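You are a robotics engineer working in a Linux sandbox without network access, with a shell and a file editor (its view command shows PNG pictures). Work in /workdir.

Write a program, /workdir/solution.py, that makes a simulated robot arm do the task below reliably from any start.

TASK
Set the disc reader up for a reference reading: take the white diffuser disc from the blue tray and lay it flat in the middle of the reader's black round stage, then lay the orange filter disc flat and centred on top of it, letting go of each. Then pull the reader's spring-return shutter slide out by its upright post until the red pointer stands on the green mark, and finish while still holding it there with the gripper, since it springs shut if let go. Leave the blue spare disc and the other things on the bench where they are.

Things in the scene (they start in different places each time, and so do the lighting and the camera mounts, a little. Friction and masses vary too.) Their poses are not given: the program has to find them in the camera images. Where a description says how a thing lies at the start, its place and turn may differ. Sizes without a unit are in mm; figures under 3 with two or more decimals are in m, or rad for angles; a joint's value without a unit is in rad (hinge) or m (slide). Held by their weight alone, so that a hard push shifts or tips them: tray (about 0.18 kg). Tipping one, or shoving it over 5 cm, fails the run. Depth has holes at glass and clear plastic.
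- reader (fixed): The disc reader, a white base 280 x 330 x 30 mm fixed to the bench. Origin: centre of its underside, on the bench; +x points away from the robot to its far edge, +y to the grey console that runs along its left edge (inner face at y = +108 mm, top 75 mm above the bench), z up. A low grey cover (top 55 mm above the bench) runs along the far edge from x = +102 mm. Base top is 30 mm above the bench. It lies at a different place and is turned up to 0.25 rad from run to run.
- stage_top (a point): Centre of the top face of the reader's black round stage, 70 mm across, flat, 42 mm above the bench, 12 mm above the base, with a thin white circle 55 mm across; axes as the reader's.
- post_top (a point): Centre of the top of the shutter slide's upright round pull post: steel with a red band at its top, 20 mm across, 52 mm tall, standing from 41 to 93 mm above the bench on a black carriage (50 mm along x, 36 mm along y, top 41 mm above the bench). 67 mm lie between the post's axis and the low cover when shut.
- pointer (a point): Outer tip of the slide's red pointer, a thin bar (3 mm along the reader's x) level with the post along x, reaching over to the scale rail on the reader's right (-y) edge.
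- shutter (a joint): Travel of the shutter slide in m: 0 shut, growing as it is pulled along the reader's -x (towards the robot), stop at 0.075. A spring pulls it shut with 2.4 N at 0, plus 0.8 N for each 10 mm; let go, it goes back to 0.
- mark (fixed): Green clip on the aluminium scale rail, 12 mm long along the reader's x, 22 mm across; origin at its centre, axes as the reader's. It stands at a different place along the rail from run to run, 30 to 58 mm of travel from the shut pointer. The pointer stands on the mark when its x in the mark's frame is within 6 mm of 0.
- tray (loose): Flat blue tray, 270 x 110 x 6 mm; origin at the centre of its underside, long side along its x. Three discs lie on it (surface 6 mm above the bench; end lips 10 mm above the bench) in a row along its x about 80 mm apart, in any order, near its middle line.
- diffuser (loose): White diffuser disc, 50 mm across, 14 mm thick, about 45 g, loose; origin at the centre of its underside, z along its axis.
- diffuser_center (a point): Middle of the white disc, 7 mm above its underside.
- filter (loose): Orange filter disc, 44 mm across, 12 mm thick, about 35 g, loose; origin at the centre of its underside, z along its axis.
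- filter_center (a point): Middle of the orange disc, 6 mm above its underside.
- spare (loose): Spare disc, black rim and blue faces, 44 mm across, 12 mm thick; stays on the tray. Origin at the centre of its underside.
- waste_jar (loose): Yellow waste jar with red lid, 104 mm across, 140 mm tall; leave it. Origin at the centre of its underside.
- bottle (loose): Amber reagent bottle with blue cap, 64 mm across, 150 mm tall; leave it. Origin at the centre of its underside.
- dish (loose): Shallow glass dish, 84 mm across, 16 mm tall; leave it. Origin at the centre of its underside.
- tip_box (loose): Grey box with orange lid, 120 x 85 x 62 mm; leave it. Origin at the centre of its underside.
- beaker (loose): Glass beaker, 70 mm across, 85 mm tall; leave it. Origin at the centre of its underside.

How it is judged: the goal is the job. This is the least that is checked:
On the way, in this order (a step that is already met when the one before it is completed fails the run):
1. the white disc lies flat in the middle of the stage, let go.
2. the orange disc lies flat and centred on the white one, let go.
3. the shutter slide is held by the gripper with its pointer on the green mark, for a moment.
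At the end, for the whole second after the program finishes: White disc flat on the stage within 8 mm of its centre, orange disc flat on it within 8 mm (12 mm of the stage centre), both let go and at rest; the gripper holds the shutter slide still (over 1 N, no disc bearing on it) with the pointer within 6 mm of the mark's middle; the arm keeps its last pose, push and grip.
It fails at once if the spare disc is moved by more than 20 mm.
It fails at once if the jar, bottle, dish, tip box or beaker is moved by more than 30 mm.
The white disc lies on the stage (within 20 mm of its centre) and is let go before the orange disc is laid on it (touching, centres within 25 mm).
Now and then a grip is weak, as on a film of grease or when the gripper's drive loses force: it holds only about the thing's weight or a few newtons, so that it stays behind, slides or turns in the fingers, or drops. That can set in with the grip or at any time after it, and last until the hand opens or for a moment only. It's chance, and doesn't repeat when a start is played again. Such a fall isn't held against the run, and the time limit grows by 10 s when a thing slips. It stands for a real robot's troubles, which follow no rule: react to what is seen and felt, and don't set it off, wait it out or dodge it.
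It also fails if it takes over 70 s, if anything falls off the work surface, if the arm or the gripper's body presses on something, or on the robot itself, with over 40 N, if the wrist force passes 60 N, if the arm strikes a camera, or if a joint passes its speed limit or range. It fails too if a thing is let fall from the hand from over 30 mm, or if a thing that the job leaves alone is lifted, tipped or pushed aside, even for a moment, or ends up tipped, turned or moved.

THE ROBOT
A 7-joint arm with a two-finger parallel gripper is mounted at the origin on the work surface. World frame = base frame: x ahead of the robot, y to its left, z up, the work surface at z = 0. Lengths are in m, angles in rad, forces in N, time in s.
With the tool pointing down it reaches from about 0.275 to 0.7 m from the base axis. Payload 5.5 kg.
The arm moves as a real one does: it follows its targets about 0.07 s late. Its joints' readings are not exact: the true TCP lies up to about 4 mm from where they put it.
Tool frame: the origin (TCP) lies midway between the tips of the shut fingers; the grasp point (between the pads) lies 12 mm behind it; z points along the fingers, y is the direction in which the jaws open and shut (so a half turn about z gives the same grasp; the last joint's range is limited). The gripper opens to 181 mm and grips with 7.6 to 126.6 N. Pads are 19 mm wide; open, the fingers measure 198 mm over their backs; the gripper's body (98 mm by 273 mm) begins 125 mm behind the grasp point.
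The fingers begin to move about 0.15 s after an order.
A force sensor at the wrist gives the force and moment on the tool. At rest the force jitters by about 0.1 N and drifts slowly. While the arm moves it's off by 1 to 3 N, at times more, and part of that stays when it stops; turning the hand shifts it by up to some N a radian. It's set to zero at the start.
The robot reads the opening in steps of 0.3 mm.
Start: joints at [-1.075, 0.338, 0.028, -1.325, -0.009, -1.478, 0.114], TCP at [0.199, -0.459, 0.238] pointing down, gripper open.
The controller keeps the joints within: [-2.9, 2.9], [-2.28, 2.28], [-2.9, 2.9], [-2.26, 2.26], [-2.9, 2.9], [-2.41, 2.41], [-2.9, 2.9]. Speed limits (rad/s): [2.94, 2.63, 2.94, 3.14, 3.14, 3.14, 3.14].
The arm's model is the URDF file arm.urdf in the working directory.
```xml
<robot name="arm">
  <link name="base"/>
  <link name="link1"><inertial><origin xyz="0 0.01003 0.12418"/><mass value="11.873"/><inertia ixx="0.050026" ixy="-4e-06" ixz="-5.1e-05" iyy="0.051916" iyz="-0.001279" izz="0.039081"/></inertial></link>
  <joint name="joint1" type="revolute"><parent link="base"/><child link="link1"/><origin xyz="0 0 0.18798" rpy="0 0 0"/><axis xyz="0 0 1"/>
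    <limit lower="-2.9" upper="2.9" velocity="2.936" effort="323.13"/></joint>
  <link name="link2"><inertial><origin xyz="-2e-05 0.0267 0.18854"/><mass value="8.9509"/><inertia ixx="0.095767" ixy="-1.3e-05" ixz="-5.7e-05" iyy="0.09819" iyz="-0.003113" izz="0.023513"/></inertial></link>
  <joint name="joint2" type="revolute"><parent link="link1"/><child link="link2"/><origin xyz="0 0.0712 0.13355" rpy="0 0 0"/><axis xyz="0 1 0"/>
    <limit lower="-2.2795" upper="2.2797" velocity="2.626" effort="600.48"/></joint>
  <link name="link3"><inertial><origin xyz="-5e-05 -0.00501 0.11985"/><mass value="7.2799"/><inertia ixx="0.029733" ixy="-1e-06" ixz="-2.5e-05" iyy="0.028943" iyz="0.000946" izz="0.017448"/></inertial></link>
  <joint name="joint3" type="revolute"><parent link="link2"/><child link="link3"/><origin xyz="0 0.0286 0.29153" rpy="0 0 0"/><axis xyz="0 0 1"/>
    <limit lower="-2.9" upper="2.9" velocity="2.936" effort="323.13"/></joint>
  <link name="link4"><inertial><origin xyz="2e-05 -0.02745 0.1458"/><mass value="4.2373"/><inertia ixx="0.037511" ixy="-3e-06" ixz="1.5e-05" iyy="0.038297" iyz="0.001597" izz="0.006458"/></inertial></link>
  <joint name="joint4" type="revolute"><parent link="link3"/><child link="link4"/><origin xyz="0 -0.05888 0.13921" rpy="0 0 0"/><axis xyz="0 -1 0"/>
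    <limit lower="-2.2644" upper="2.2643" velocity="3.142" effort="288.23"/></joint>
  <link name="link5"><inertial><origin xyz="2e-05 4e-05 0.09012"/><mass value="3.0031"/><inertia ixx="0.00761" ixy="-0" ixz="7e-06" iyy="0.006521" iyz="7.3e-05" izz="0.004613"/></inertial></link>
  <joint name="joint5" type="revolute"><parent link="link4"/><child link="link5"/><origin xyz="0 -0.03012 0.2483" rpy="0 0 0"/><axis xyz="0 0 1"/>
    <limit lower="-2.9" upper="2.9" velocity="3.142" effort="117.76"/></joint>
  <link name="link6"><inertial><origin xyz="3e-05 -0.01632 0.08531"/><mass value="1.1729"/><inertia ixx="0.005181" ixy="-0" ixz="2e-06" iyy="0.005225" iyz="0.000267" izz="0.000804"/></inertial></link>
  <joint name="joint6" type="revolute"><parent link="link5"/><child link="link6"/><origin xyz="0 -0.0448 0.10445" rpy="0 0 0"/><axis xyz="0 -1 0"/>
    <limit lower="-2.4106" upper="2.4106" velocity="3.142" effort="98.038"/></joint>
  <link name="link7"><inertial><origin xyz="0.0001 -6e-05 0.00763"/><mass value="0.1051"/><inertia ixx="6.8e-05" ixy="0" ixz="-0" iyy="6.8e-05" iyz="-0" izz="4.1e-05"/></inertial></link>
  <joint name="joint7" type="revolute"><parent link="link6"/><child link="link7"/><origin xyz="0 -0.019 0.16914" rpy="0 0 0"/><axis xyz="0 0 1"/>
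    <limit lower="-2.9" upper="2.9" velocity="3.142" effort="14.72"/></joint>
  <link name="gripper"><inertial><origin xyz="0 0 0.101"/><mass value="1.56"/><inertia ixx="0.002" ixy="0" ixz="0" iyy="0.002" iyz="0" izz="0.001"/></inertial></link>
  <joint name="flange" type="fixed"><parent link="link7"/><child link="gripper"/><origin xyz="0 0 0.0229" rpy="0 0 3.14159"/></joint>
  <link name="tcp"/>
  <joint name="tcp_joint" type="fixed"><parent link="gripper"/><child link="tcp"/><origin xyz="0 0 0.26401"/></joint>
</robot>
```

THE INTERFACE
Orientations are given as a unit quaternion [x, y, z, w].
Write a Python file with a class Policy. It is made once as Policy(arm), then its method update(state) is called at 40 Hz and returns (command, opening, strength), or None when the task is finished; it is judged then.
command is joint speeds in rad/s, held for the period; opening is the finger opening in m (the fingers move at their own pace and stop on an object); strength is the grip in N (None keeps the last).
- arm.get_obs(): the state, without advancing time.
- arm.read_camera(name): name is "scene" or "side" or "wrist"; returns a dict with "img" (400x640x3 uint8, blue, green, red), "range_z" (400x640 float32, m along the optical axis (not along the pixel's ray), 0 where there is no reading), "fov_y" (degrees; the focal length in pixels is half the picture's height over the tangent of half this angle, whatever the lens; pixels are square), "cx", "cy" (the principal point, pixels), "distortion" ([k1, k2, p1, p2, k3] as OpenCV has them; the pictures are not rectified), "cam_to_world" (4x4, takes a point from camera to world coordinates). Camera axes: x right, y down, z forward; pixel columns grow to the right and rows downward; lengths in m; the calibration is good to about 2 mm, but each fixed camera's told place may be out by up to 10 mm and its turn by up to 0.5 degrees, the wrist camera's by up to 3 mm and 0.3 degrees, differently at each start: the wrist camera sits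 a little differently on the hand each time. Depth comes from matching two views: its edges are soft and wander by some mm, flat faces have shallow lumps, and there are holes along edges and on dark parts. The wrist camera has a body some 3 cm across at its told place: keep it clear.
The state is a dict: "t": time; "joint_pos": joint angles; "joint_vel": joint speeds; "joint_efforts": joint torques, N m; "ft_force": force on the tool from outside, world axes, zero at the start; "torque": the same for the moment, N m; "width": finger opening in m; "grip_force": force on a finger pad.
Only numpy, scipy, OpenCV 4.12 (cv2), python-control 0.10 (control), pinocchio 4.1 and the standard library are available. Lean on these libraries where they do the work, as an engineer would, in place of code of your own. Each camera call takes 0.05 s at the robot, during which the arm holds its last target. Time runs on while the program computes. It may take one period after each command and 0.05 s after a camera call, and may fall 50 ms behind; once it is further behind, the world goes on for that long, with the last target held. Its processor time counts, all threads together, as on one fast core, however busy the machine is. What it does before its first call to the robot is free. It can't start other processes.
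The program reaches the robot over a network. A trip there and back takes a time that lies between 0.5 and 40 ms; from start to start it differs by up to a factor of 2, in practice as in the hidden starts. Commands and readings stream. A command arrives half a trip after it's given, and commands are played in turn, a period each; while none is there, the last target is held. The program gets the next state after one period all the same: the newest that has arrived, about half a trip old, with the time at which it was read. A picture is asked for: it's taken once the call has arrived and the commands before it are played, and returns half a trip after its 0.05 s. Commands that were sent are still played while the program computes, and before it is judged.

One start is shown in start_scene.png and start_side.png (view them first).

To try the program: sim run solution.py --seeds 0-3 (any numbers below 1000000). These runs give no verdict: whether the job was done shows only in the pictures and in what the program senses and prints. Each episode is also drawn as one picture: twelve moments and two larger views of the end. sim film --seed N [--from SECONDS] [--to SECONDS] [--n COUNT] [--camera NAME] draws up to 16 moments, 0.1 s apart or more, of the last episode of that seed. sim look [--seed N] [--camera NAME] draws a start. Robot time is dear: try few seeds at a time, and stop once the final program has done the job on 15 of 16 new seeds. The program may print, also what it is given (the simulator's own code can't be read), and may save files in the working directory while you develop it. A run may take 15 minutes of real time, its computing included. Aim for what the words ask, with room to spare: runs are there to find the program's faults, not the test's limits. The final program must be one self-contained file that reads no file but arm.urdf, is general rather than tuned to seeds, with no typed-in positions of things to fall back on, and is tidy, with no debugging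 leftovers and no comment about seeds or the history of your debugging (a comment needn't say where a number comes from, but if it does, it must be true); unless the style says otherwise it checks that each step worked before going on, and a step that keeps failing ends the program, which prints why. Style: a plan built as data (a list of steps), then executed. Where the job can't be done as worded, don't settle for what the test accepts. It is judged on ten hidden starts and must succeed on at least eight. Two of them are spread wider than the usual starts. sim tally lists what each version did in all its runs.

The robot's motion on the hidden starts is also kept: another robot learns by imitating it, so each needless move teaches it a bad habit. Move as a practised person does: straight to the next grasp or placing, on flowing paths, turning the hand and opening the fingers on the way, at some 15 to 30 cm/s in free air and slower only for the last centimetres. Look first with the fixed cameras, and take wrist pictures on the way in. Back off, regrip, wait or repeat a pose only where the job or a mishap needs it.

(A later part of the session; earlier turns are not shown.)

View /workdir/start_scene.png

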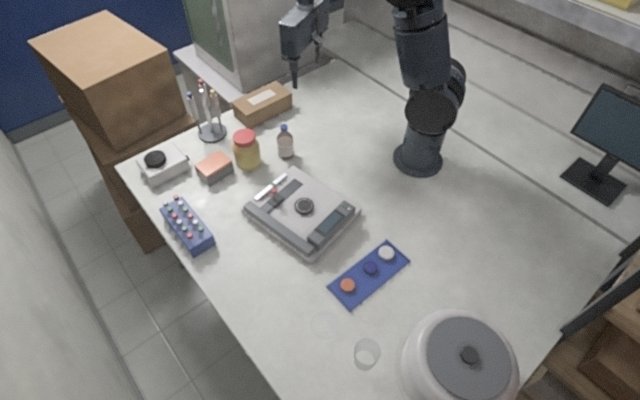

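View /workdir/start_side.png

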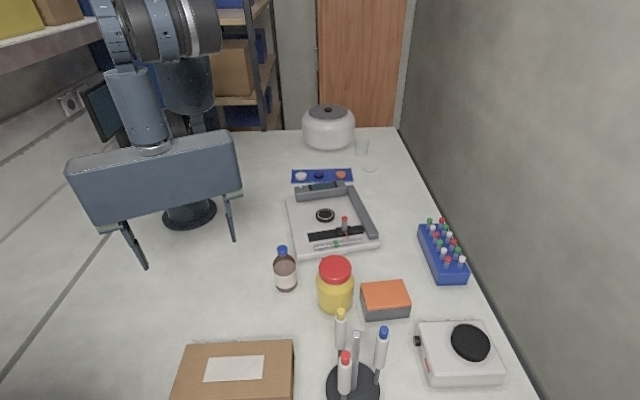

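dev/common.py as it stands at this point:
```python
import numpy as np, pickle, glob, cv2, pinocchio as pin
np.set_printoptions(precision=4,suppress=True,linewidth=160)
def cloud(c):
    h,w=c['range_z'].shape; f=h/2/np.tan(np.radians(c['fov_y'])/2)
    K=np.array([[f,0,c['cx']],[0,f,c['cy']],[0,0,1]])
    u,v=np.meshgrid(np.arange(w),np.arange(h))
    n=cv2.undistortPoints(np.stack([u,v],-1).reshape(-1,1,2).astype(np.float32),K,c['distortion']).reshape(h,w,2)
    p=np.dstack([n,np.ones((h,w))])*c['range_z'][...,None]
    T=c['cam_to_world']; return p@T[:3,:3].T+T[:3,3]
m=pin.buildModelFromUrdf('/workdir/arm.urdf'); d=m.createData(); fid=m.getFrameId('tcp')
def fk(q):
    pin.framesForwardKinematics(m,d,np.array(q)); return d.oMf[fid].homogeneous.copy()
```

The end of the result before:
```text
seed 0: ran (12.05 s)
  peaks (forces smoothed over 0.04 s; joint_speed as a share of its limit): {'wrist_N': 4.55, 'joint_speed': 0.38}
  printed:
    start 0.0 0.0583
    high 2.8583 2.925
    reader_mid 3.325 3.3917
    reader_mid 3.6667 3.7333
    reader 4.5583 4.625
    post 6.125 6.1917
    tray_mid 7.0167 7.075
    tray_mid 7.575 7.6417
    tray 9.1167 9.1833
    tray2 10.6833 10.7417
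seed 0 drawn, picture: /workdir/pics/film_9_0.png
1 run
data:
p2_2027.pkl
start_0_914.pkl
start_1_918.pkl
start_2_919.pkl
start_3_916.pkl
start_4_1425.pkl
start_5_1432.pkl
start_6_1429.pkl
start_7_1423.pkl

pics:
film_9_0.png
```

```bash
cd /workdir; cat > dev/v3.py <<'E'
from common import *
log,pics=pickle.load(open(glob.glob('data/p2_*')[0],'rb'))
X=np.linalg.inv(fk(pics[0][2]['joint_pos']))@pics[0][1]['cam_to_world']
rows=[]
for tag,c,s0,s1,q in pics:
    T=c['cam_to_world']@np.linalg.inv(X)
    print(tag,T[:3,3],'before',fk(s0['joint_pos'])[:3,3]-T[:3,3],'after',fk(s1['joint_pos'])[:3,3]-T[:3,3],'cmd',fk(q)[:3,3]-T[:3,3])
    P=cloud(c)
    z=cv2.applyColorMap(np.clip((P[...,2]+.01)/.11*255,0,255).astype(np.uint8),cv2.COLORMAP_TURBO); z[c['range_z']==0]=0
    rows.append(np.hstack([c['img'],z]))
cv2.imwrite('dev/a.png',np.vstack([rows[i] for i in(1,2,4,5)]))
cv2.imwrite('dev/b.png',np.vstack([rows[i] for i in(6,7,8,9)]))
pp=None
for st,q,w in log[108:]:
    p=fk(st['joint_pos'])[:3,3]
    if pp is not None and (st['t']<4.7 or 6.8<st['t']<7.9 or st['t']>9): print('%.3f'%st['t'],'v %.3f'%(np.linalg.norm(p-pp)/max(st['t']-tp,1e-6)),fk(q)[:3,3]-p,st['ft_force'].round(1),w,round(st['width'],4),round(st['grip_force'],1))
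    pp=p;tp=st['t']
E
python dev/v3.py
```

View /workdir/dev/a.png

View /workdir/dev/b.png

```text
start [ 0.1987 -0.4585  0.2381] before [-0.  0.  0.] after [ 0. -0. -0.] cmd [-0.  0.  0.]
high [ 0.5302 -0.0501  0.2509] before [-0. -0. -0.] after [ 0.     -0.0001  0.    ] cmd [-0.0002  0.0001 -0.0009]
reader_mid [ 0.533  -0.0437  0.2374] before [ 0.0001 -0.0008  0.0019] after [-0.0005  0.0026 -0.0062] cmd [-0.003   0.0042 -0.0125]
reader_mid [ 0.5327 -0.0244  0.1918] before [ 0.0002 -0.0014  0.0032] after [-0.0007  0.0039 -0.0092] cmd [-0.0027  0.0052 -0.0157]
reader [0.5307 0.0001 0.1304] before [ 0. -0.  0.] after [-0.0001 -0.     -0.0001] cmd [-0.0007 -0.0001 -0.0004]
post [ 0.5603 -0.119   0.1304] before [-0.0001  0.     -0.0001] after [ 0.0001 -0.0002  0.0001] cmd [-0.0003 -0.001  -0.0004]
tray_mid [ 0.5368 -0.0515  0.1293] before [ 0.0012 -0.0036  0.0001] after [-0.0032  0.0092 -0.0002] cmd [-0.0055  0.0155 -0.0013]
tray_mid [0.4901 0.0866 0.1265] before [ 0.0017 -0.0052  0.0001] after [-0.005   0.0148 -0.0003] cmd [-0.008   0.0214 -0.0021]
tray [0.4206 0.2899 0.1206] before [ 0. -0. -0.] after [0. 0. 0.] cmd [-0.0006  0.0001 -0.0006]
tray2 [0.4201 0.2906 0.0703] before [-0.  0. -0.] after [ 0.0001 -0.      0.    ] cmd [-0.0001 -0.0006 -0.0003]
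2.783 v 0.003 [-0.0001  0.0001 -0.0007] [ 3.1 -1.2 -0.6] 0.181 0.181 0.0
2.808 v 0.002 [-0.0001  0.0001 -0.0008] [ 2.9 -1.1 -0.2] 0.181 0.181 0.0
2.833 v 0.004 [-0.0002  0.0001 -0.0009] [ 2.9 -1.1 -0.2] 0.181 0.181 0.0
2.858 v 0.003 [-0.0002  0.0001 -0.0009] [ 2.8 -1.2 -0.2] 0.075 0.181 0.0
2.950 v 0.001 [-0.0003  0.0002 -0.0009] [ 2.9 -1.1 -0.1] 0.075 0.181 0.0
2.975 v 0.003 [-0.0003  0.0003 -0.001 ] [ 2.9 -1.2 -0.2] 0.075 0.181 0.0
3.000 v 0.003 [-0.0003  0.0004 -0.0013] [ 2.9 -1.4 -0.2] 0.075 0.181 0.0
3.025 v 0.004 [-0.0002  0.0007 -0.0017] [ 2.9 -1.3 -0.2] 0.075 0.181 0.0
3.050 v 0.004 [-0.0003  0.001  -0.0024] [ 3.  -1.2 -0.2] 0.075 0.181 0.0
3.075 v 0.005 [-0.0002  0.0014 -0.0033] [ 3.1 -1.1 -0.4] 0.075 0.181 0.0
3.100 v 0.002 [-0.0002  0.0019 -0.0046] [ 3.1 -1.1 -0.3] 0.075 0.1807 0.0
3.125 v 0.007 [-0.0002  0.0024 -0.0061] [ 3.  -1.4 -0.5] 0.075 0.1784 0.0
3.150 v 0.012 [-0.0004  0.003  -0.008 ] [ 1.5 -1.5 -0.5] 0.075 0.1748 0.0
3.175 v 0.037 [-0.0012  0.0035 -0.0101] [ 2.  -1.5  0.8] 0.075 0.1706 0.0
3.200 v 0.052 [-0.0022  0.0041 -0.0119] [ 2.7 -1.8  1.3] 0.075 0.1658 0.0
3.225 v 0.061 [-0.003   0.0046 -0.0135] [ 3.2 -2.1  1.6] 0.075 0.1607 0.0
3.250 v 0.076 [-0.0033  0.0052 -0.0148] [ 3.1 -1.5  1.3] 0.075 0.1554 0.0
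3.275 v 0.092 [-0.0033  0.0057 -0.0161] [ 2.8 -1.3  1.3] 0.075 0.1501 0.0
3.300 v 0.105 [-0.0032  0.0062 -0.0172] [ 2.4 -1.6  0.3] 0.075 0.1447 0.0
3.325 v 0.118 [-0.0031  0.0066 -0.0183] [ 2.9 -2.   0.3] 0.075 0.1394 0.0
3.417 v 0.126 [-0.0016  0.0038 -0.0118] [ 1.   0.1 -2.1] 0.075 0.1194 0.0
3.442 v 0.075 [-0.0008  0.005  -0.0144] [-0.  -0.2 -0.6] 0.075 0.1141 0.0
3.467 v 0.058 [-0.0009  0.0062 -0.0175] [-0.2 -1.1  1.3] 0.075 0.1085 0.0
3.492 v 0.089 [-0.0019  0.0072 -0.0202] [ 1.2 -0.6  1.5] 0.075 0.1031 0.0
3.517 v 0.124 [-0.0031  0.008  -0.0221] [ 2.6 -0.7  1.5] 0.075 0.0978 0.0
3.542 v 0.150 [-0.0039  0.0085 -0.0234] [ 2.7 -1.3  0.3] 0.075 0.0922 0.0
3.567 v 0.176 [-0.0041  0.0087 -0.0241] [ 1.8 -2.   1. ] 0.075 0.0868 0.0
3.592 v 0.194 [-0.0039  0.0089 -0.0243] [ 0.8 -0.   0.6] 0.075 0.0821 0.0
3.617 v 0.206 [-0.0036  0.0088 -0.0242] [ 0.2 -0.6 -0.9] 0.075 0.0792 0.0
3.642 v 0.211 [-0.0032  0.0087 -0.0239] [-0.7 -0.3 -1.5] 0.075 0.0776 0.0
3.667 v 0.213 [-0.0028  0.0085 -0.0235] [-0.6 -0.2 -0.5] 0.075 0.0764 0.0
3.758 v 0.187 [-0.0008  0.0037 -0.0121] [-0.1  1.3 -3. ] 0.075 0.0753 0.0
3.783 v 0.096 [ 0.0001  0.0047 -0.0142] [-2.4  0.3 -1.2] 0.075 0.075 0.0
3.808 v 0.068 [-0.0001  0.0057 -0.0167] [-2.2 -0.3  0.3] 0.075 0.075 0.0
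3.833 v 0.097 [-0.0015  0.0065 -0.0187] [-0.5 -0.9  2.2] 0.075 0.075 0.0
3.858 v 0.127 [-0.003   0.0069 -0.0198] [ 0.3 -0.6  1.7] 0.075 0.075 0.0
3.883 v 0.146 [-0.004   0.0069 -0.0199] [ 0.9 -0.5  1.2] 0.075 0.075 0.0
3.908 v 0.161 [-0.0042  0.0066 -0.0192] [0.3 0.2 0. ] 0.075 0.075 0.0
3.933 v 0.172 [-0.0039  0.0061 -0.0181] [-1.9  0.8 -0.9] 0.075 0.075 0.0
3.958 v 0.174 [-0.0033  0.0055 -0.0166] [-2.   1.1 -0.8] 0.075 0.075 0.0
3.983 v 0.165 [-0.0028  0.0049 -0.015 ] [-2.9  0.7 -0. ] 0.075 0.075 0.0
4.008 v 0.155 [-0.0023  0.0042 -0.0133] [-2.3  1.2 -1.1] 0.075 0.075 0.0
4.033 v 0.139 [-0.002   0.0036 -0.0117] [-3.   0.8 -0.5] 0.075 0.075 0.0
4.058 v 0.124 [-0.0018  0.0029 -0.0101] [-2.3  0.3 -0.1] 0.075 0.075 0.0
4.083 v 0.109 [-0.0017  0.0023 -0.0087] [-2.2 -0.3 -0.9] 0.075 0.075 0.0
4.108 v 0.093 [-0.0016  0.0017 -0.0073] [-2.1  0.2 -0.6] 0.075 0.075 0.0
4.133 v 0.078 [-0.0016  0.0012 -0.006 ] [-2.5 -1.  -1.1] 0.075 0.075 0.0
4.158 v 0.065 [-0.0016  0.0007 -0.0049] [-2.6 -0.6 -1.1] 0.075 0.075 0.0
4.183 v 0.052 [-0.0016  0.0002 -0.0039] [-2.5 -0.2 -0.9] 0.075 0.075 0.0
4.208 v 0.040 [-0.0017 -0.0001 -0.003 ] [-2.2  0.3 -0.5] 0.075 0.075 0.0
4.233 v 0.030 [-0.0017 -0.0003 -0.0023] [-2.5 -0.1 -0.5] 0.075 0.075 0.0
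4.258 v 0.022 [-0.0016 -0.0005 -0.0018] [-2.4  0.5 -0.5] 0.075 0.075 0.0
4.283 v 0.012 [-0.0016 -0.0003 -0.0016] [-2.7  0.1 -0.5] 0.075 0.075 0.0
4.308 v 0.011 [-0.0015 -0.0002 -0.0014] [-2.6 -0.2 -0.6] 0.075 0.075 0.0
4.333 v 0.005 [-0.0014 -0.0001 -0.0012] [-2.9 -0.  -0.4] 0.075 0.075 0.0
4.358 v 0.006 [-0.0013 -0.0001 -0.0011] [-2.9  0.  -0.6] 0.075 0.075 0.0
4.383 v 0.005 [-0.0013 -0.0001 -0.001 ] [-3.   0.1 -0.4] 0.075 0.075 0.0
4.408 v 0.003 [-0.0012 -0.0001 -0.0009] [-2.9  0.2 -0.4] 0.075 0.075 0.0
4.433 v 0.005 [-0.0012 -0.0001 -0.0009] [-3.   0.2 -0.4] 0.075 0.075 0.0
4.458 v 0.003 [-0.0011 -0.0001 -0.0008] [-2.7  0.1 -0.4] 0.075 0.075 0.0
4.483 v 0.006 [-0.001  -0.0001 -0.0007] [-2.9  0.2 -0.3] 0.075 0.075 0.0
4.508 v 0.003 [-0.001  -0.0001 -0.0006] [-2.8 -0.  -0.3] 0.075 0.075 0.0
4.533 v 0.006 [-0.0008 -0.0001 -0.0006] [-2.8  0.1 -0.4] 0.075 0.075 0.0
4.558 v 0.006 [-0.0008 -0.0001 -0.0004] [-2.7  0.2 -0.3] 0.045 0.075 0.0
4.650 v 0.003 [-0.0005 -0.0001 -0.0003] [-2.8  0.1 -0.2] 0.045 0.075 0.0
4.675 v 0.002 [-0.0005 -0.0003 -0.0002] [-3.   0.  -0.3] 0.045 0.075 0.0
6.817 v 0.153 [-0.0058  0.0186  0.0001] [ 3.7 -2.5 -0.4] 0.075 0.075 0.0
6.842 v 0.160 [-0.0063  0.0194 -0.0002] [ 4.  -2.5  0.6] 0.075 0.075 0.0
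6.867 v 0.171 [-0.0068  0.0202 -0.0006] [ 3.5 -1.8  1.2] 0.075 0.075 0.0
6.892 v 0.181 [-0.0072  0.021  -0.0008] [ 3.3 -2.2  1.3] 0.075 0.075 0.0
6.917 v 0.189 [-0.0075  0.0218 -0.001 ] [ 2.  -1.6  0.8] 0.075 0.075 0.0
6.942 v 0.197 [-0.0079  0.0227 -0.0012] [ 3.  -1.5  0.6] 0.075 0.075 0.0
6.967 v 0.204 [-0.0082  0.0235 -0.0014] [ 3.  -1.7  0.2] 0.075 0.075 0.0
6.992 v 0.214 [-0.0085  0.0244 -0.0015] [ 3.1 -1.9  0.4] 0.075 0.075 0.0
7.017 v 0.222 [-0.0088  0.0252 -0.0015] [ 2.5 -1.7  0.4] 0.075 0.075 0.0
7.100 v 0.219 [-0.0049  0.0144 -0.0016] [ 0.8  3.4 -0.2] 0.075 0.075 0.0
7.125 v 0.128 [-0.006   0.0178 -0.0022] [0.5 1.7 0.8] 0.075 0.075 0.0
7.150 v 0.103 [-0.0078  0.0219 -0.0026] [ 2.2 -2.1  1.8] 0.075 0.075 0.0
7.175 v 0.123 [-0.0097  0.0256 -0.0028] [ 2.6 -2.7  1.2] 0.075 0.075 0.0
7.200 v 0.169 [-0.0111  0.0284 -0.0026] [ 3.  -3.2  0.9] 0.075 0.075 0.0
7.225 v 0.213 [-0.0119  0.0304 -0.0022] [ 3.3 -2.5 -0. ] 0.075 0.075 0.0
7.250 v 0.251 [-0.012   0.0317 -0.0017] [ 2.  -1.5 -1.3] 0.075 0.075 0.0
7.275 v 0.279 [-0.0118  0.0326 -0.0013] [ 1.5 -2.1 -1.3] 0.075 0.075 0.0
7.300 v 0.293 [-0.0115  0.0332 -0.001 ] [ 1.2 -1.2 -1. ] 0.075 0.075 0.0
7.325 v 0.305 [-0.0113  0.0335 -0.0009] [ 1.9 -0.3 -0.6] 0.075 0.075 0.0
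7.350 v 0.306 [-0.0113  0.0338 -0.0009] [ 1.8 -0.8  0.4] 0.075 0.075 0.0
7.375 v 0.313 [-0.0113  0.034  -0.0011] [ 1.1 -0.2 -0.3] 0.075 0.075 0.0
7.400 v 0.314 [-0.0115  0.0341 -0.0014] [0.1 0.3 1.2] 0.075 0.075 0.0
7.425 v 0.317 [-0.0117  0.0342 -0.0016] [-0.6  0.7  0.3] 0.075 0.075 0.0
7.450 v 0.319 [-0.0119  0.0343 -0.0018] [-0.4  1.4 -0.1] 0.075 0.075 0.0
7.475 v 0.321 [-0.0121  0.0343 -0.002 ] [-0.6  0.7  0.2] 0.075 0.075 0.0
7.500 v 0.324 [-0.0122  0.0343 -0.0022] [-0.5  0.4  0.4] 0.075 0.075 0.0
7.525 v 0.323 [-0.0123  0.0343 -0.0023] [-0.2  0.7 -0.2] 0.075 0.075 0.0
7.550 v 0.325 [-0.0123  0.0343 -0.0023] [ 0.4  0.5 -0.4] 0.075 0.075 0.0
7.575 v 0.326 [-0.0123  0.0342 -0.0024] [-0.2  0.6 -1.5] 0.075 0.075 0.0
7.667 v 0.288 [-0.0063  0.0167 -0.0022] [-4.4  5.6 -1.2] 0.075 0.075 0.0
7.692 v 0.133 [-0.0078  0.0211 -0.0024] [-3.1  2.6  0.3] 0.075 0.075 0.0
7.717 v 0.107 [-0.0097  0.0259 -0.0026] [-1.1 -2.   0.1] 0.075 0.075 0.0
7.742 v 0.146 [-0.0112  0.0297 -0.0026] [-0.8 -2.9  0.4] 0.075 0.075 0.0
7.767 v 0.197 [-0.0123  0.0323 -0.0025] [-1.1 -2.3  0.3] 0.075 0.075 0.0
7.792 v 0.248 [-0.0127  0.0336 -0.0022] [-0.9 -1.6  0.4] 0.075 0.075 0.0
7.817 v 0.284 [-0.0127  0.0339 -0.002 ] [-1.3 -0.3 -0.7] 0.075 0.075 0.0
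7.842 v 0.304 [-0.0125  0.0337 -0.0018] [-1.6 -0.2 -0. ] 0.075 0.075 0.0
7.867 v 0.315 [-0.0121  0.0331 -0.0017] [-2.3  0.2  0.4] 0.075 0.075 0.0
7.892 v 0.317 [-0.0118  0.0322 -0.0017] [-2.1  1.2  0.4] 0.075 0.075 0.0
9.017 v 0.002 [-0.0006  0.0002 -0.0005] [-6.  -1.3 -0. ] 0.075 0.075 0.0
9.042 v 0.001 [-0.0006  0.0002 -0.0005] [-6.  -1.3 -0.1] 0.075 0.075 0.0
9.067 v 0.003 [-0.0006  0.0002 -0.0005] [-6.1 -1.4 -0.2] 0.075 0.075 0.0
9.092 v 0.002 [-0.0006  0.0002 -0.0005] [-6.2 -1.4 -0.1] 0.075 0.075 0.0
9.117 v 0.003 [-0.0006  0.0001 -0.0006] [-6.1 -1.5 -0.2] 0.0 0.075 0.0
9.208 v 0.001 [-0.0006  0.     -0.0006] [-6.1 -1.5 -0.1] 0.0 0.075 0.0
9.233 v 0.001 [-0.0006  0.0001 -0.0007] [-6.1 -1.3 -0.1] 0.0 0.075 0.0
9.258 v 0.001 [-0.0006  0.     -0.0009] [-6.1 -1.4  0. ] 0.0 0.075 0.0
9.283 v 0.001 [-0.0006  0.     -0.0011] [-6.  -1.3 -0. ] 0.0 0.075 0.0
9.308 v 0.001 [-0.0006  0.     -0.0014] [-6.  -1.5 -0.1] 0.0 0.075 0.0
9.333 v 0.001 [-0.0006  0.     -0.0018] [-5.9 -1.3  0.1] 0.0 0.075 0.0
9.358 v 0.003 [-0.0006  0.     -0.0023] [-6.  -1.3 -0.1] 0.0 0.0747 0.0
9.383 v 0.005 [-0.0005  0.0001 -0.0028] [-5.9 -1.3  0. ] 0.0 0.0725 0.0
9.408 v 0.007 [-0.0005  0.0001 -0.0035] [-6.2 -1.3  0.2] 0.0 0.0691 0.0
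9.433 v 0.009 [-0.0004  0.0002 -0.0042] [-6.  -1.4  0.1] 0.0 0.0646 0.0
9.458 v 0.010 [-0.0003  0.0002 -0.005 ] [-6.3 -1.7  0.2] 0.0 0.0599 0.0
9.483 v 0.016 [-0.0005 -0.     -0.0058] [-6.6 -2.2  0.1] 0.0 0.0548 0.0
9.508 v 0.037 [-0.001  -0.0007 -0.0068] [-6.7 -1.6 -0.1] 0.0 0.0497 0.0
9.533 v 0.048 [-0.0018 -0.0014 -0.0077] [-5.7 -1.4  0.1] 0.0 0.0444 0.0
9.558 v 0.050 [-0.0026 -0.0022 -0.0086] [-5.4 -0.9  0.6] 0.0 0.0391 0.0
9.583 v 0.046 [-0.0031 -0.0026 -0.0092] [-5.3 -0.7  0.9] 0.0 0.0334 0.0
9.608 v 0.051 [-0.0032 -0.0028 -0.0096] [-4.9 -1.2  1.4] 0.0 0.0281 0.0
9.633 v 0.064 [-0.003  -0.0027 -0.0098] [-5.1 -1.3  0.8] 0.0 0.0228 0.0
9.658 v 0.073 [-0.0026 -0.0025 -0.0099] [-5.5 -1.8  0.7] 0.0 0.0171 0.0
9.683 v 0.080 [-0.0022 -0.0022 -0.0098] [-5.6 -1.6  0.5] 0.0 0.0118 0.0
9.708 v 0.084 [-0.0018 -0.0018 -0.0097] [-6.3 -1.5 -0.3] 0.0 0.007 0.0
9.733 v 0.085 [-0.0014 -0.0015 -0.0095] [-6.  -1.5 -0.1] 0.0 0.0042 0.0
9.758 v 0.085 [-0.0011 -0.0013 -0.0094] [-5.8 -1.4  0. ] 0.0 0.0025 0.0
9.783 v 0.084 [-0.0009 -0.0011 -0.0093] [-6.2 -1.4 -0.1] 0.0 0.0014 0.0
9.808 v 0.083 [-0.0007 -0.0011 -0.0091] [-6.1 -1.5  0.1] 0.0 0.0008 0.0
9.833 v 0.084 [-0.0005 -0.001  -0.0089] [-5.9 -1.   0.2] 0.0 0.0006 0.0
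9.858 v 0.084 [-0.0004 -0.0009 -0.0087] [-6.4 -1.4  0. ] 0.0 0.0006 0.0
9.883 v 0.083 [-0.0003 -0.0009 -0.0085] [-6.3 -1.6 -0.2] 0.0 0.0006 0.0
9.908 v 0.080 [-0.0003 -0.0009 -0.0082] [-6.2 -0.9 -0.3] 0.0 0.0006 0.0
9.933 v 0.082 [-0.0002 -0.0008 -0.0078] [-6.5 -1.  -0.4] 0.0 0.0006 0.0
9.958 v 0.078 [-0.0001 -0.0008 -0.0075] [-6.5 -1.4 -0.6] 0.0 0.0006 0.0
9.983 v 0.077 [ 0.     -0.0008 -0.0071] [-6.7 -0.9 -0.6] 0.0 0.0006 0.0
10.008 v 0.074 [ 0.0001 -0.0008 -0.0066] [-6.6 -0.8 -1. ] 0.0 0.0006 0.0
10.033 v 0.070 [ 0.0002 -0.0008 -0.0061] [-5.9 -0.3 -1. ] 0.0 0.0006 0.0
10.058 v 0.067 [ 0.0003 -0.0007 -0.0056] [-5.8 -0.4 -0.2] 0.0 0.0006 0.0
10.083 v 0.063 [ 0.0003 -0.0007 -0.0051] [-5.8 -0.8 -0.3] 0.0 0.0006 0.0
10.108 v 0.058 [ 0.0004 -0.0007 -0.0046] [-5.8 -1.3 -0.2] 0.0 0.0006 0.0
10.133 v 0.053 [ 0.0004 -0.0007 -0.004 ] [-5.5 -0.9 -1. ] 0.0 0.0006 0.0
10.158 v 0.049 [ 0.0005 -0.0007 -0.0035] [-6.1 -0.7 -0.7] 0.0 0.0006 0.0
10.183 v 0.042 [ 0.0005 -0.0008 -0.003 ] [-6.  -0.9 -0.5] 0.0 0.0006 0.0
10.208 v 0.038 [ 0.0005 -0.0007 -0.0025] [-6.4 -1.1 -0.6] 0.0 0.0006 0.0
10.233 v 0.031 [ 0.0005 -0.0007 -0.002 ] [-6.4 -1.1 -0.4] 0.0 0.0006 0.0
10.258 v 0.027 [ 0.0005 -0.0008 -0.0015] [-6.4 -1.3 -0.6] 0.0 0.0006 0.0
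10.283 v 0.023 [ 0.0005 -0.0008 -0.0011] [-6.  -1.6 -0.4] 0.0 0.0006 0.0
10.308 v 0.016 [ 0.0005 -0.0008 -0.0008] [-5.9 -1.6 -0.4] 0.0 0.0006 0.0
10.333 v 0.013 [ 0.0005 -0.0008 -0.0005] [-5.8 -1.4 -0.4] 0.0 0.0006 0.0
10.358 v 0.008 [ 0.0004 -0.0008 -0.0003] [-6.  -1.6 -0.2] 0.0 0.0006 0.0
10.383 v 0.005 [ 0.0004 -0.0009 -0.0002] [-6.1 -1.3 -0.2] 0.0 0.0006 0.0
10.408 v 0.002 [ 0.0004 -0.0009 -0.0002] [-6.2 -1.2  0. ] 0.0 0.0006 0.0
10.433 v 0.003 [ 0.0003 -0.001  -0.0002] [-5.9 -1.3 -0.1] 0.0 0.0006 0.0
10.458 v 0.002 [ 0.0003 -0.001  -0.0002] [-5.9 -1.2  0.1] 0.0 0.0006 0.0
10.483 v 0.003 [ 0.0003 -0.001  -0.0002] [-5.9 -1.2  0. ] 0.0 0.0006 0.0
10.508 v 0.001 [ 0.0003 -0.001  -0.0002] [-5.9 -1.2  0. ] 0.0 0.0006 0.0
10.533 v 0.001 [ 0.0003 -0.001  -0.0002] [-5.9 -1.2 -0.1] 0.0 0.0006 0.0
10.558 v 0.000 [ 0.0003 -0.001  -0.0002] [-6.1 -1.2  0.1] 0.0 0.0006 0.0
10.583 v 0.003 [ 0.0002 -0.001  -0.0002] [-6.2 -1.1 -0. ] 0.0 0.0006 0.0
10.608 v 0.010 [ 0.0001 -0.0008 -0.0002] [-5.8 -1.6  0. ] 0.0 0.0006 0.0
10.633 v 0.006 [-0.     -0.0007 -0.0002] [-5.7 -1.5  0.1] 0.0 0.0006 0.0
10.658 v 0.003 [-0.0001 -0.0006 -0.0003] [-5.6 -1.5  0.1] 0.0 0.0006 0.0
```

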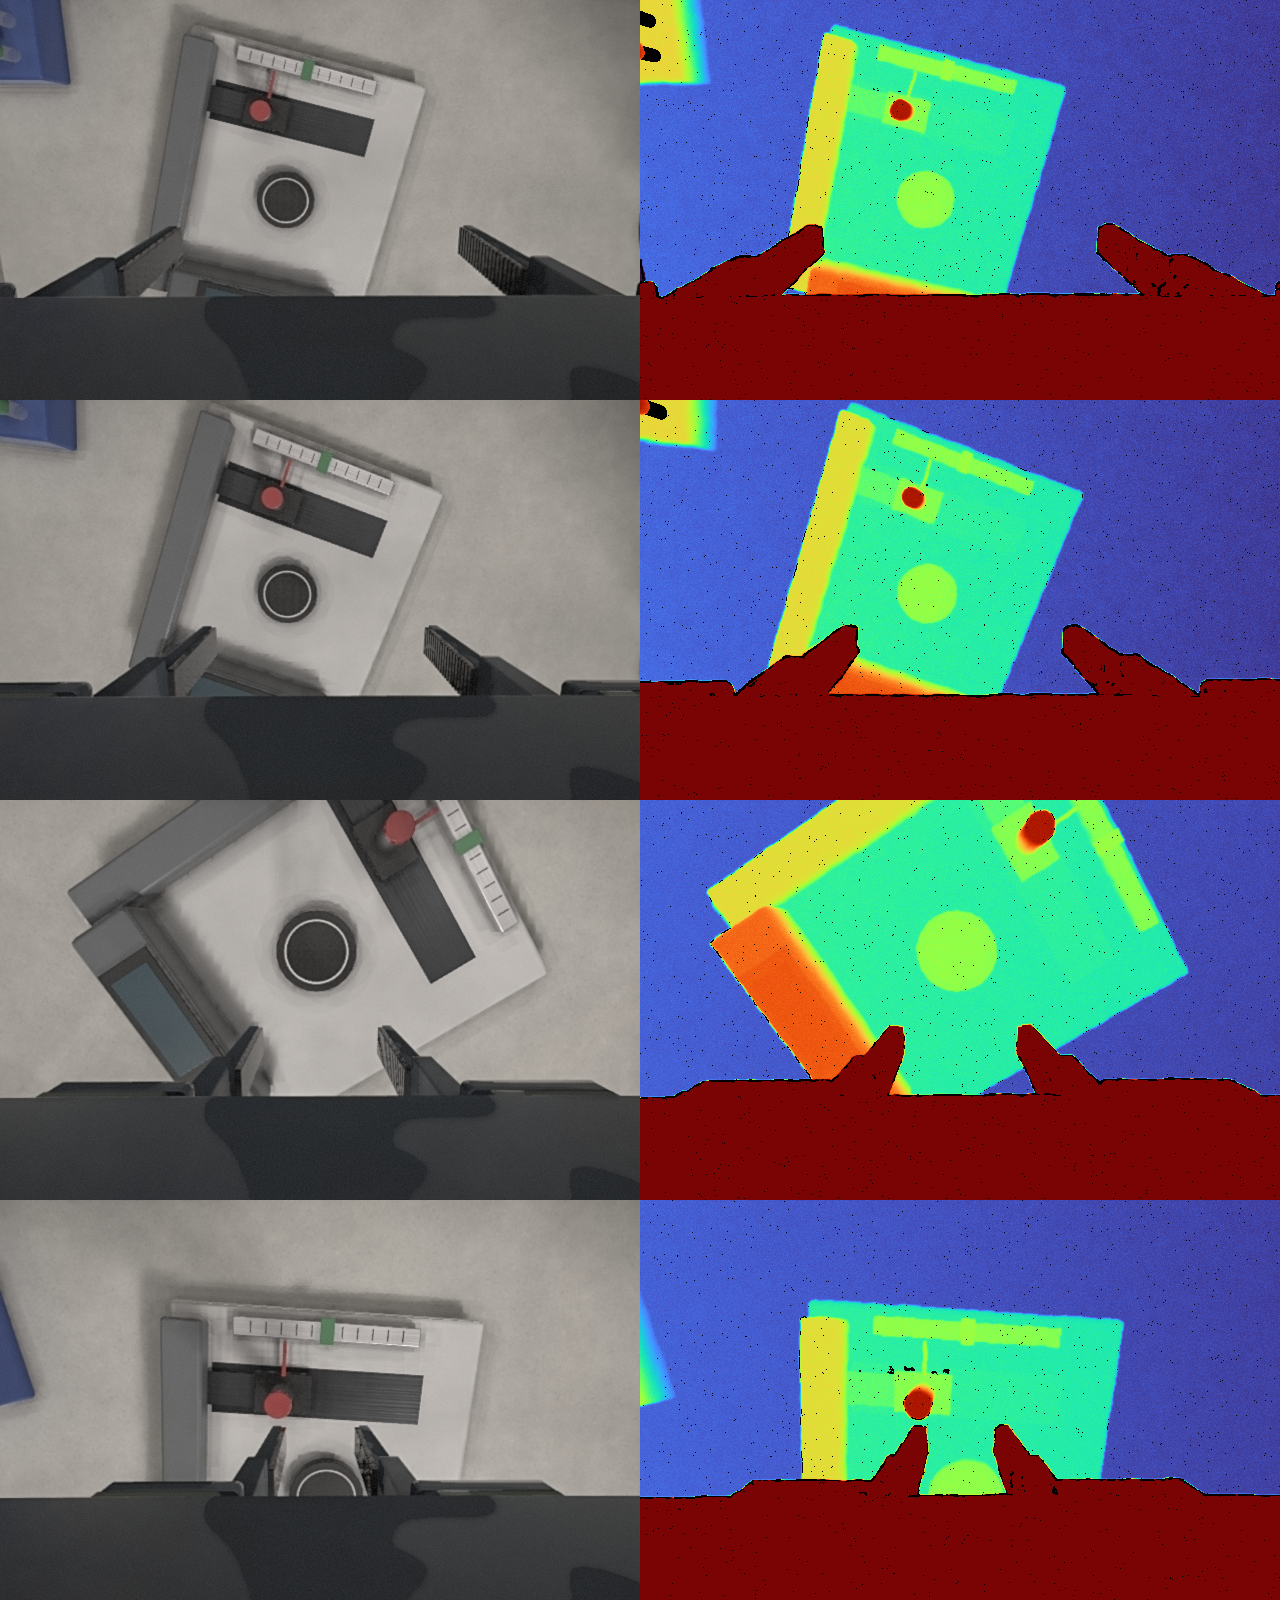

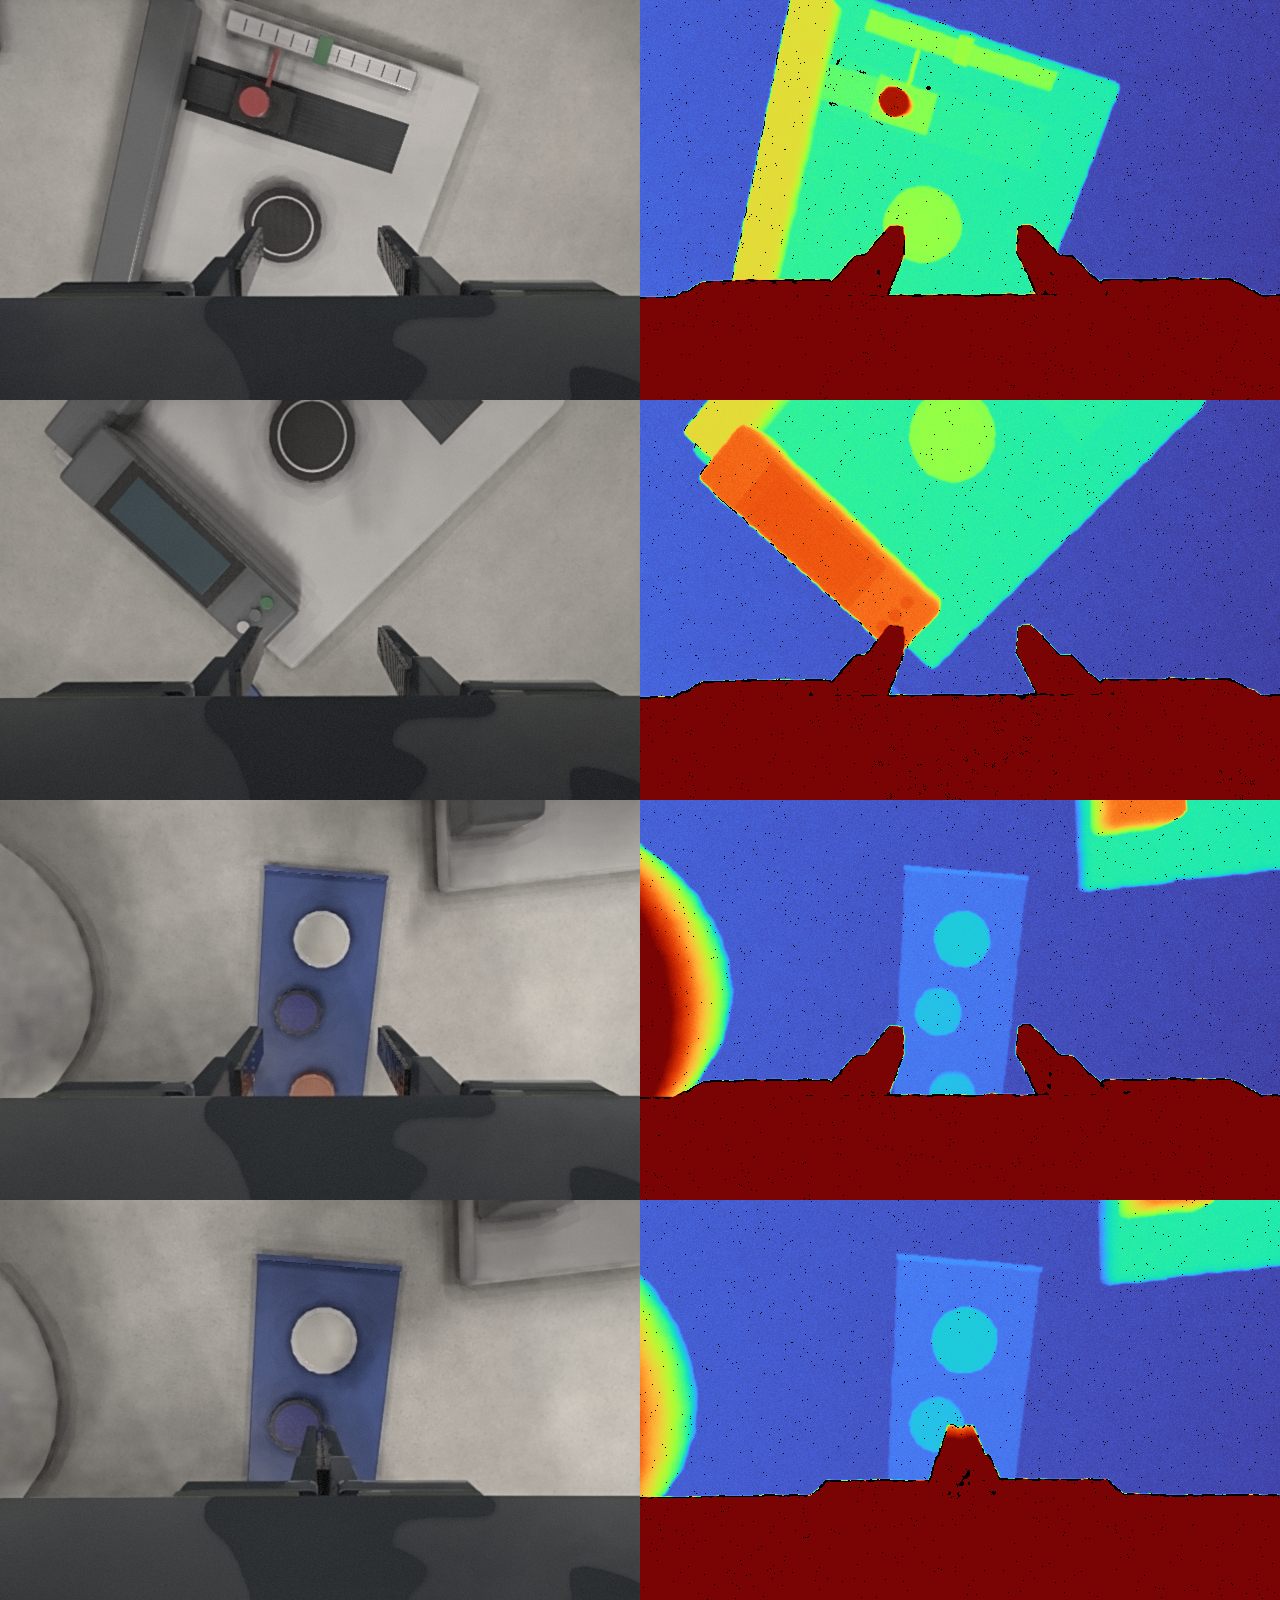

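```bash
cd /workdir; cat > dev/v4.py <<'E'
from common import *
log,pics=pickle.load(open(glob.glob('data/p2_*')[0],'rb'))
X=np.linalg.inv(fk(pics[0][2]['joint_pos']))@pics[0][1]['cam_to_world']
for tag,c,s0,s1,q in pics[1:]:
    P=cloud(c); ok=c['range_z']>0; im=c['img'].astype(float)
    C=c['cam_to_world']; 
    b=ok&(abs(P[...,2])<.006); L=(P-C[:3,3])@C[:3,:3]; 
    A=np.c_[P[b][:,:2]-C[:2,3],np.ones(b.sum())]; s=np.linalg.lstsq(A,P[b][:,2],rcond=None)[0]
    T=C@np.linalg.inv(X)
    out=[tag,'tilt(tool)',s[:2]@T[:2,:2],s[2].round(4)]
    st=ok&(abs(P[...,2]-.042)<.006)&(np.hypot(P[...,0]-.545,P[...,1]+.03)<.05)
    if st.sum()>500: out+=['stage',np.array(cv2.minEnclosingCircle(P[st][:,:2].astype(np.float32))[0]),P[st].mean(0),st.sum()]
    r=ok&(im[...,2]>1.5*im[...,1])&(abs(P[...,2]-.093)<.005)
    if r.sum()>50: out+=['post',P[r].mean(0),im[r].mean(0).round()]
    g=ok&(im[...,1]>1.25*im[...,2])&(im[...,1]>1.15*im[...,0])&(abs(P[...,2]-.04)<.015)
    if g.sum()>50: out+=['mark',P[g].mean(0),im[g].mean(0).round()]
    print(*out)
c=pics[1][1];P=cloud(c);ok=c['range_z']>0
k=(ok&(P[...,2]>.018)&(P[...,2]<.1)&(np.hypot(P[...,0]-.56,P[...,1]+.03)<.23)).astype(np.uint8)
k=cv2.morphologyEx(k,cv2.MORPH_OPEN,np.ones((3,3)))>0
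allp=[P[k]];cols=[c['img'][k]]
c=pics[7][1];P=cloud(c);ok=c['range_z']>0
k=(ok&(P[...,2]>.018)&(P[...,2]<.1)&(np.hypot(P[...,0]-.56,P[...,1]+.03)<.23)).astype(np.uint8)
k=cv2.morphologyEx(k,cv2.MORPH_OPEN,np.ones((3,3)))>0
allp.append(P[k]);cols.append(c['img'][k]);p=np.vstack(allp);col=np.vstack(cols)
rc=cv2.minAreaRect(p[p[:,2]<.06][:,:2].astype(np.float32)*1000);print(rc)
a=np.radians((rc[2]+45)%90-45);R=np.array([[np.cos(a),-np.sin(a)],[np.sin(a),np.cos(a)]]);l=(p[:,:2]*1000-rc[0])@R
im=np.zeros((400,400,3),np.uint8);h=np.zeros((400,400),np.uint8);u=(l[:,0]+200).astype(int).clip(0,399);v=(200-l[:,1]).astype(int).clip(0,399)
im[v,u]=col;h[v,u]=(p[:,2]*2550).clip(0,255)
o=cv2.resize(np.hstack([im,cv2.applyColorMap(h,cv2.COLORMAP_TURBO)]),None,fx=2,fy=2,interpolation=0)
for i in range(0,800,50): o[:,2*i]=255
o[::100]=255
cv2.imwrite('dev/a.png',o)
# fingers
c=pics[4][1];P=cloud(c);T=c['cam_to_world']@np.linalg.inv(X);L=(P-T[:3,3])@T[:3,:3];ok=c['range_z']>0
for z in np.arange(0.005,-.16,-.01):
    f=ok&(L[...,2]<z)&(L[...,2]>z-.01)&(L[...,1]>0)
    if f.sum()>5: print(round(z,3),'x',np.percentile(L[f][:,0],[2,98]),'y-w/2',np.percentile(L[f][:,1],[2,98])-.0375)
E
python dev/v4.py
```

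View /workdir/dev/a.png

View /workdir/pics/film_9_0.png

```text
high tilt(tool) [-0.0016 -0.0087] -0.0002 stage [ 0.5674 -0.0323] [ 0.5648 -0.0339  0.0424] 2356 post [ 0.5873 -0.1371  0.0929] [ 72.  73. 136.] mark [ 0.5407 -0.1822  0.0437] [ 86. 111.  84.]
reader_mid tilt(tool) [-0.0011 -0.0086] -0.0002 stage [ 0.5678 -0.0328] [ 0.5646 -0.0337  0.0424] 2528 post [ 0.5872 -0.1368  0.093 ] [ 74.  75. 141.] mark [ 0.5404 -0.1822  0.044 ] [ 87. 114.  86.]
reader_mid tilt(tool) [ 0.0002 -0.0081] -0.0 stage [ 0.5659 -0.0333] [ 0.5641 -0.0343  0.0425] 3277 post [ 0.5865 -0.137   0.0931] [ 76.  77. 145.] mark [ 0.5394 -0.1827  0.0436] [ 91. 117.  90.]
reader tilt(tool) [ 0.0017 -0.0071] 0.0002 stage [ 0.5641 -0.0347] [ 0.5637 -0.0352  0.0425] 4777 post [ 0.5857 -0.1375  0.0929] [ 70.  71. 126.] mark [ 0.5383 -0.1839  0.0436] [ 96. 122.  94.]
post tilt(tool) [-0.0019 -0.0087] -0.0002 stage [ 0.5591 -0.0521] [ 0.5611 -0.051   0.0421] 1802 post [ 0.5868 -0.1375  0.0932] [ 71.  72. 141.] mark [ 0.5399 -0.1827  0.0439] [ 92. 120.  89.]
tray_mid tilt(tool) [-0.0013 -0.0087] -0.0001 stage [ 0.5674 -0.032 ] [ 0.5617 -0.0358  0.0426] 3950 post [ 0.5865 -0.1367  0.0932] [ 75.  76. 146.] mark [ 0.5396 -0.1824  0.044 ] [ 87. 113.  85.]
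tray_mid tilt(tool) [-0.0002 -0.0084] 0.0001 stage [ 0.5653 -0.0341] [ 0.563  -0.032   0.0425] 5613
tray tilt(tool) [-0.0018 -0.0081] 0.0005
tray2 tilt(tool) [ 0.0004 -0.0076] 0.0006
((585.1784057617188, -34.57801818847656), (347.2277526855469, 302.1361999511719), 76.03618621826172)
0.005 x [-0.0239  0.0074] y-w/2 [0.0026 0.0512]
-0.005 x [-0.0282  0.008 ] y-w/2 [0.0015 0.0238]
-0.015 x [-0.0223  0.008 ] y-w/2 [0.0014 0.0204]
-0.025 x [-0.0166  0.0078] y-w/2 [0.0015 0.0137]
-0.035 x [-0.0104  0.0076] y-w/2 [0.0015 0.0167]
-0.045 x [-0.0157  0.008 ] y-w/2 [0.0018 0.0121]
-0.055 x [-0.0109  0.0082] y-w/2 [0.0018 0.0151]
-0.065 x [-0.0088  0.0101] y-w/2 [0.0017 0.0248]
-0.075 x [-0.0042  0.0139] y-w/2 [0.0017 0.0194]
-0.085 x [-0.0002  0.0141] y-w/2 [0.0042 0.0293]
-0.095 x [0.0047 0.014 ] y-w/2 [0.0044 0.0381]
-0.105 x [0.0084 0.0149] y-w/2 [0.001  0.0546]
-0.115 x [0.0118 0.0207] y-w/2 [-0.0112  0.0594]
-0.125 x [0.0164 0.0249] y-w/2 [-0.0304  0.0611]
-0.135 x [0.0234 0.0261] y-w/2 [0.0008 0.0429]
-0.145 x [0.0254 0.0296] y-w/2 [-0.0326  0.0416]
-0.155 x [0.0297 0.031 ] y-w/2 [-0.036   0.0351]
```

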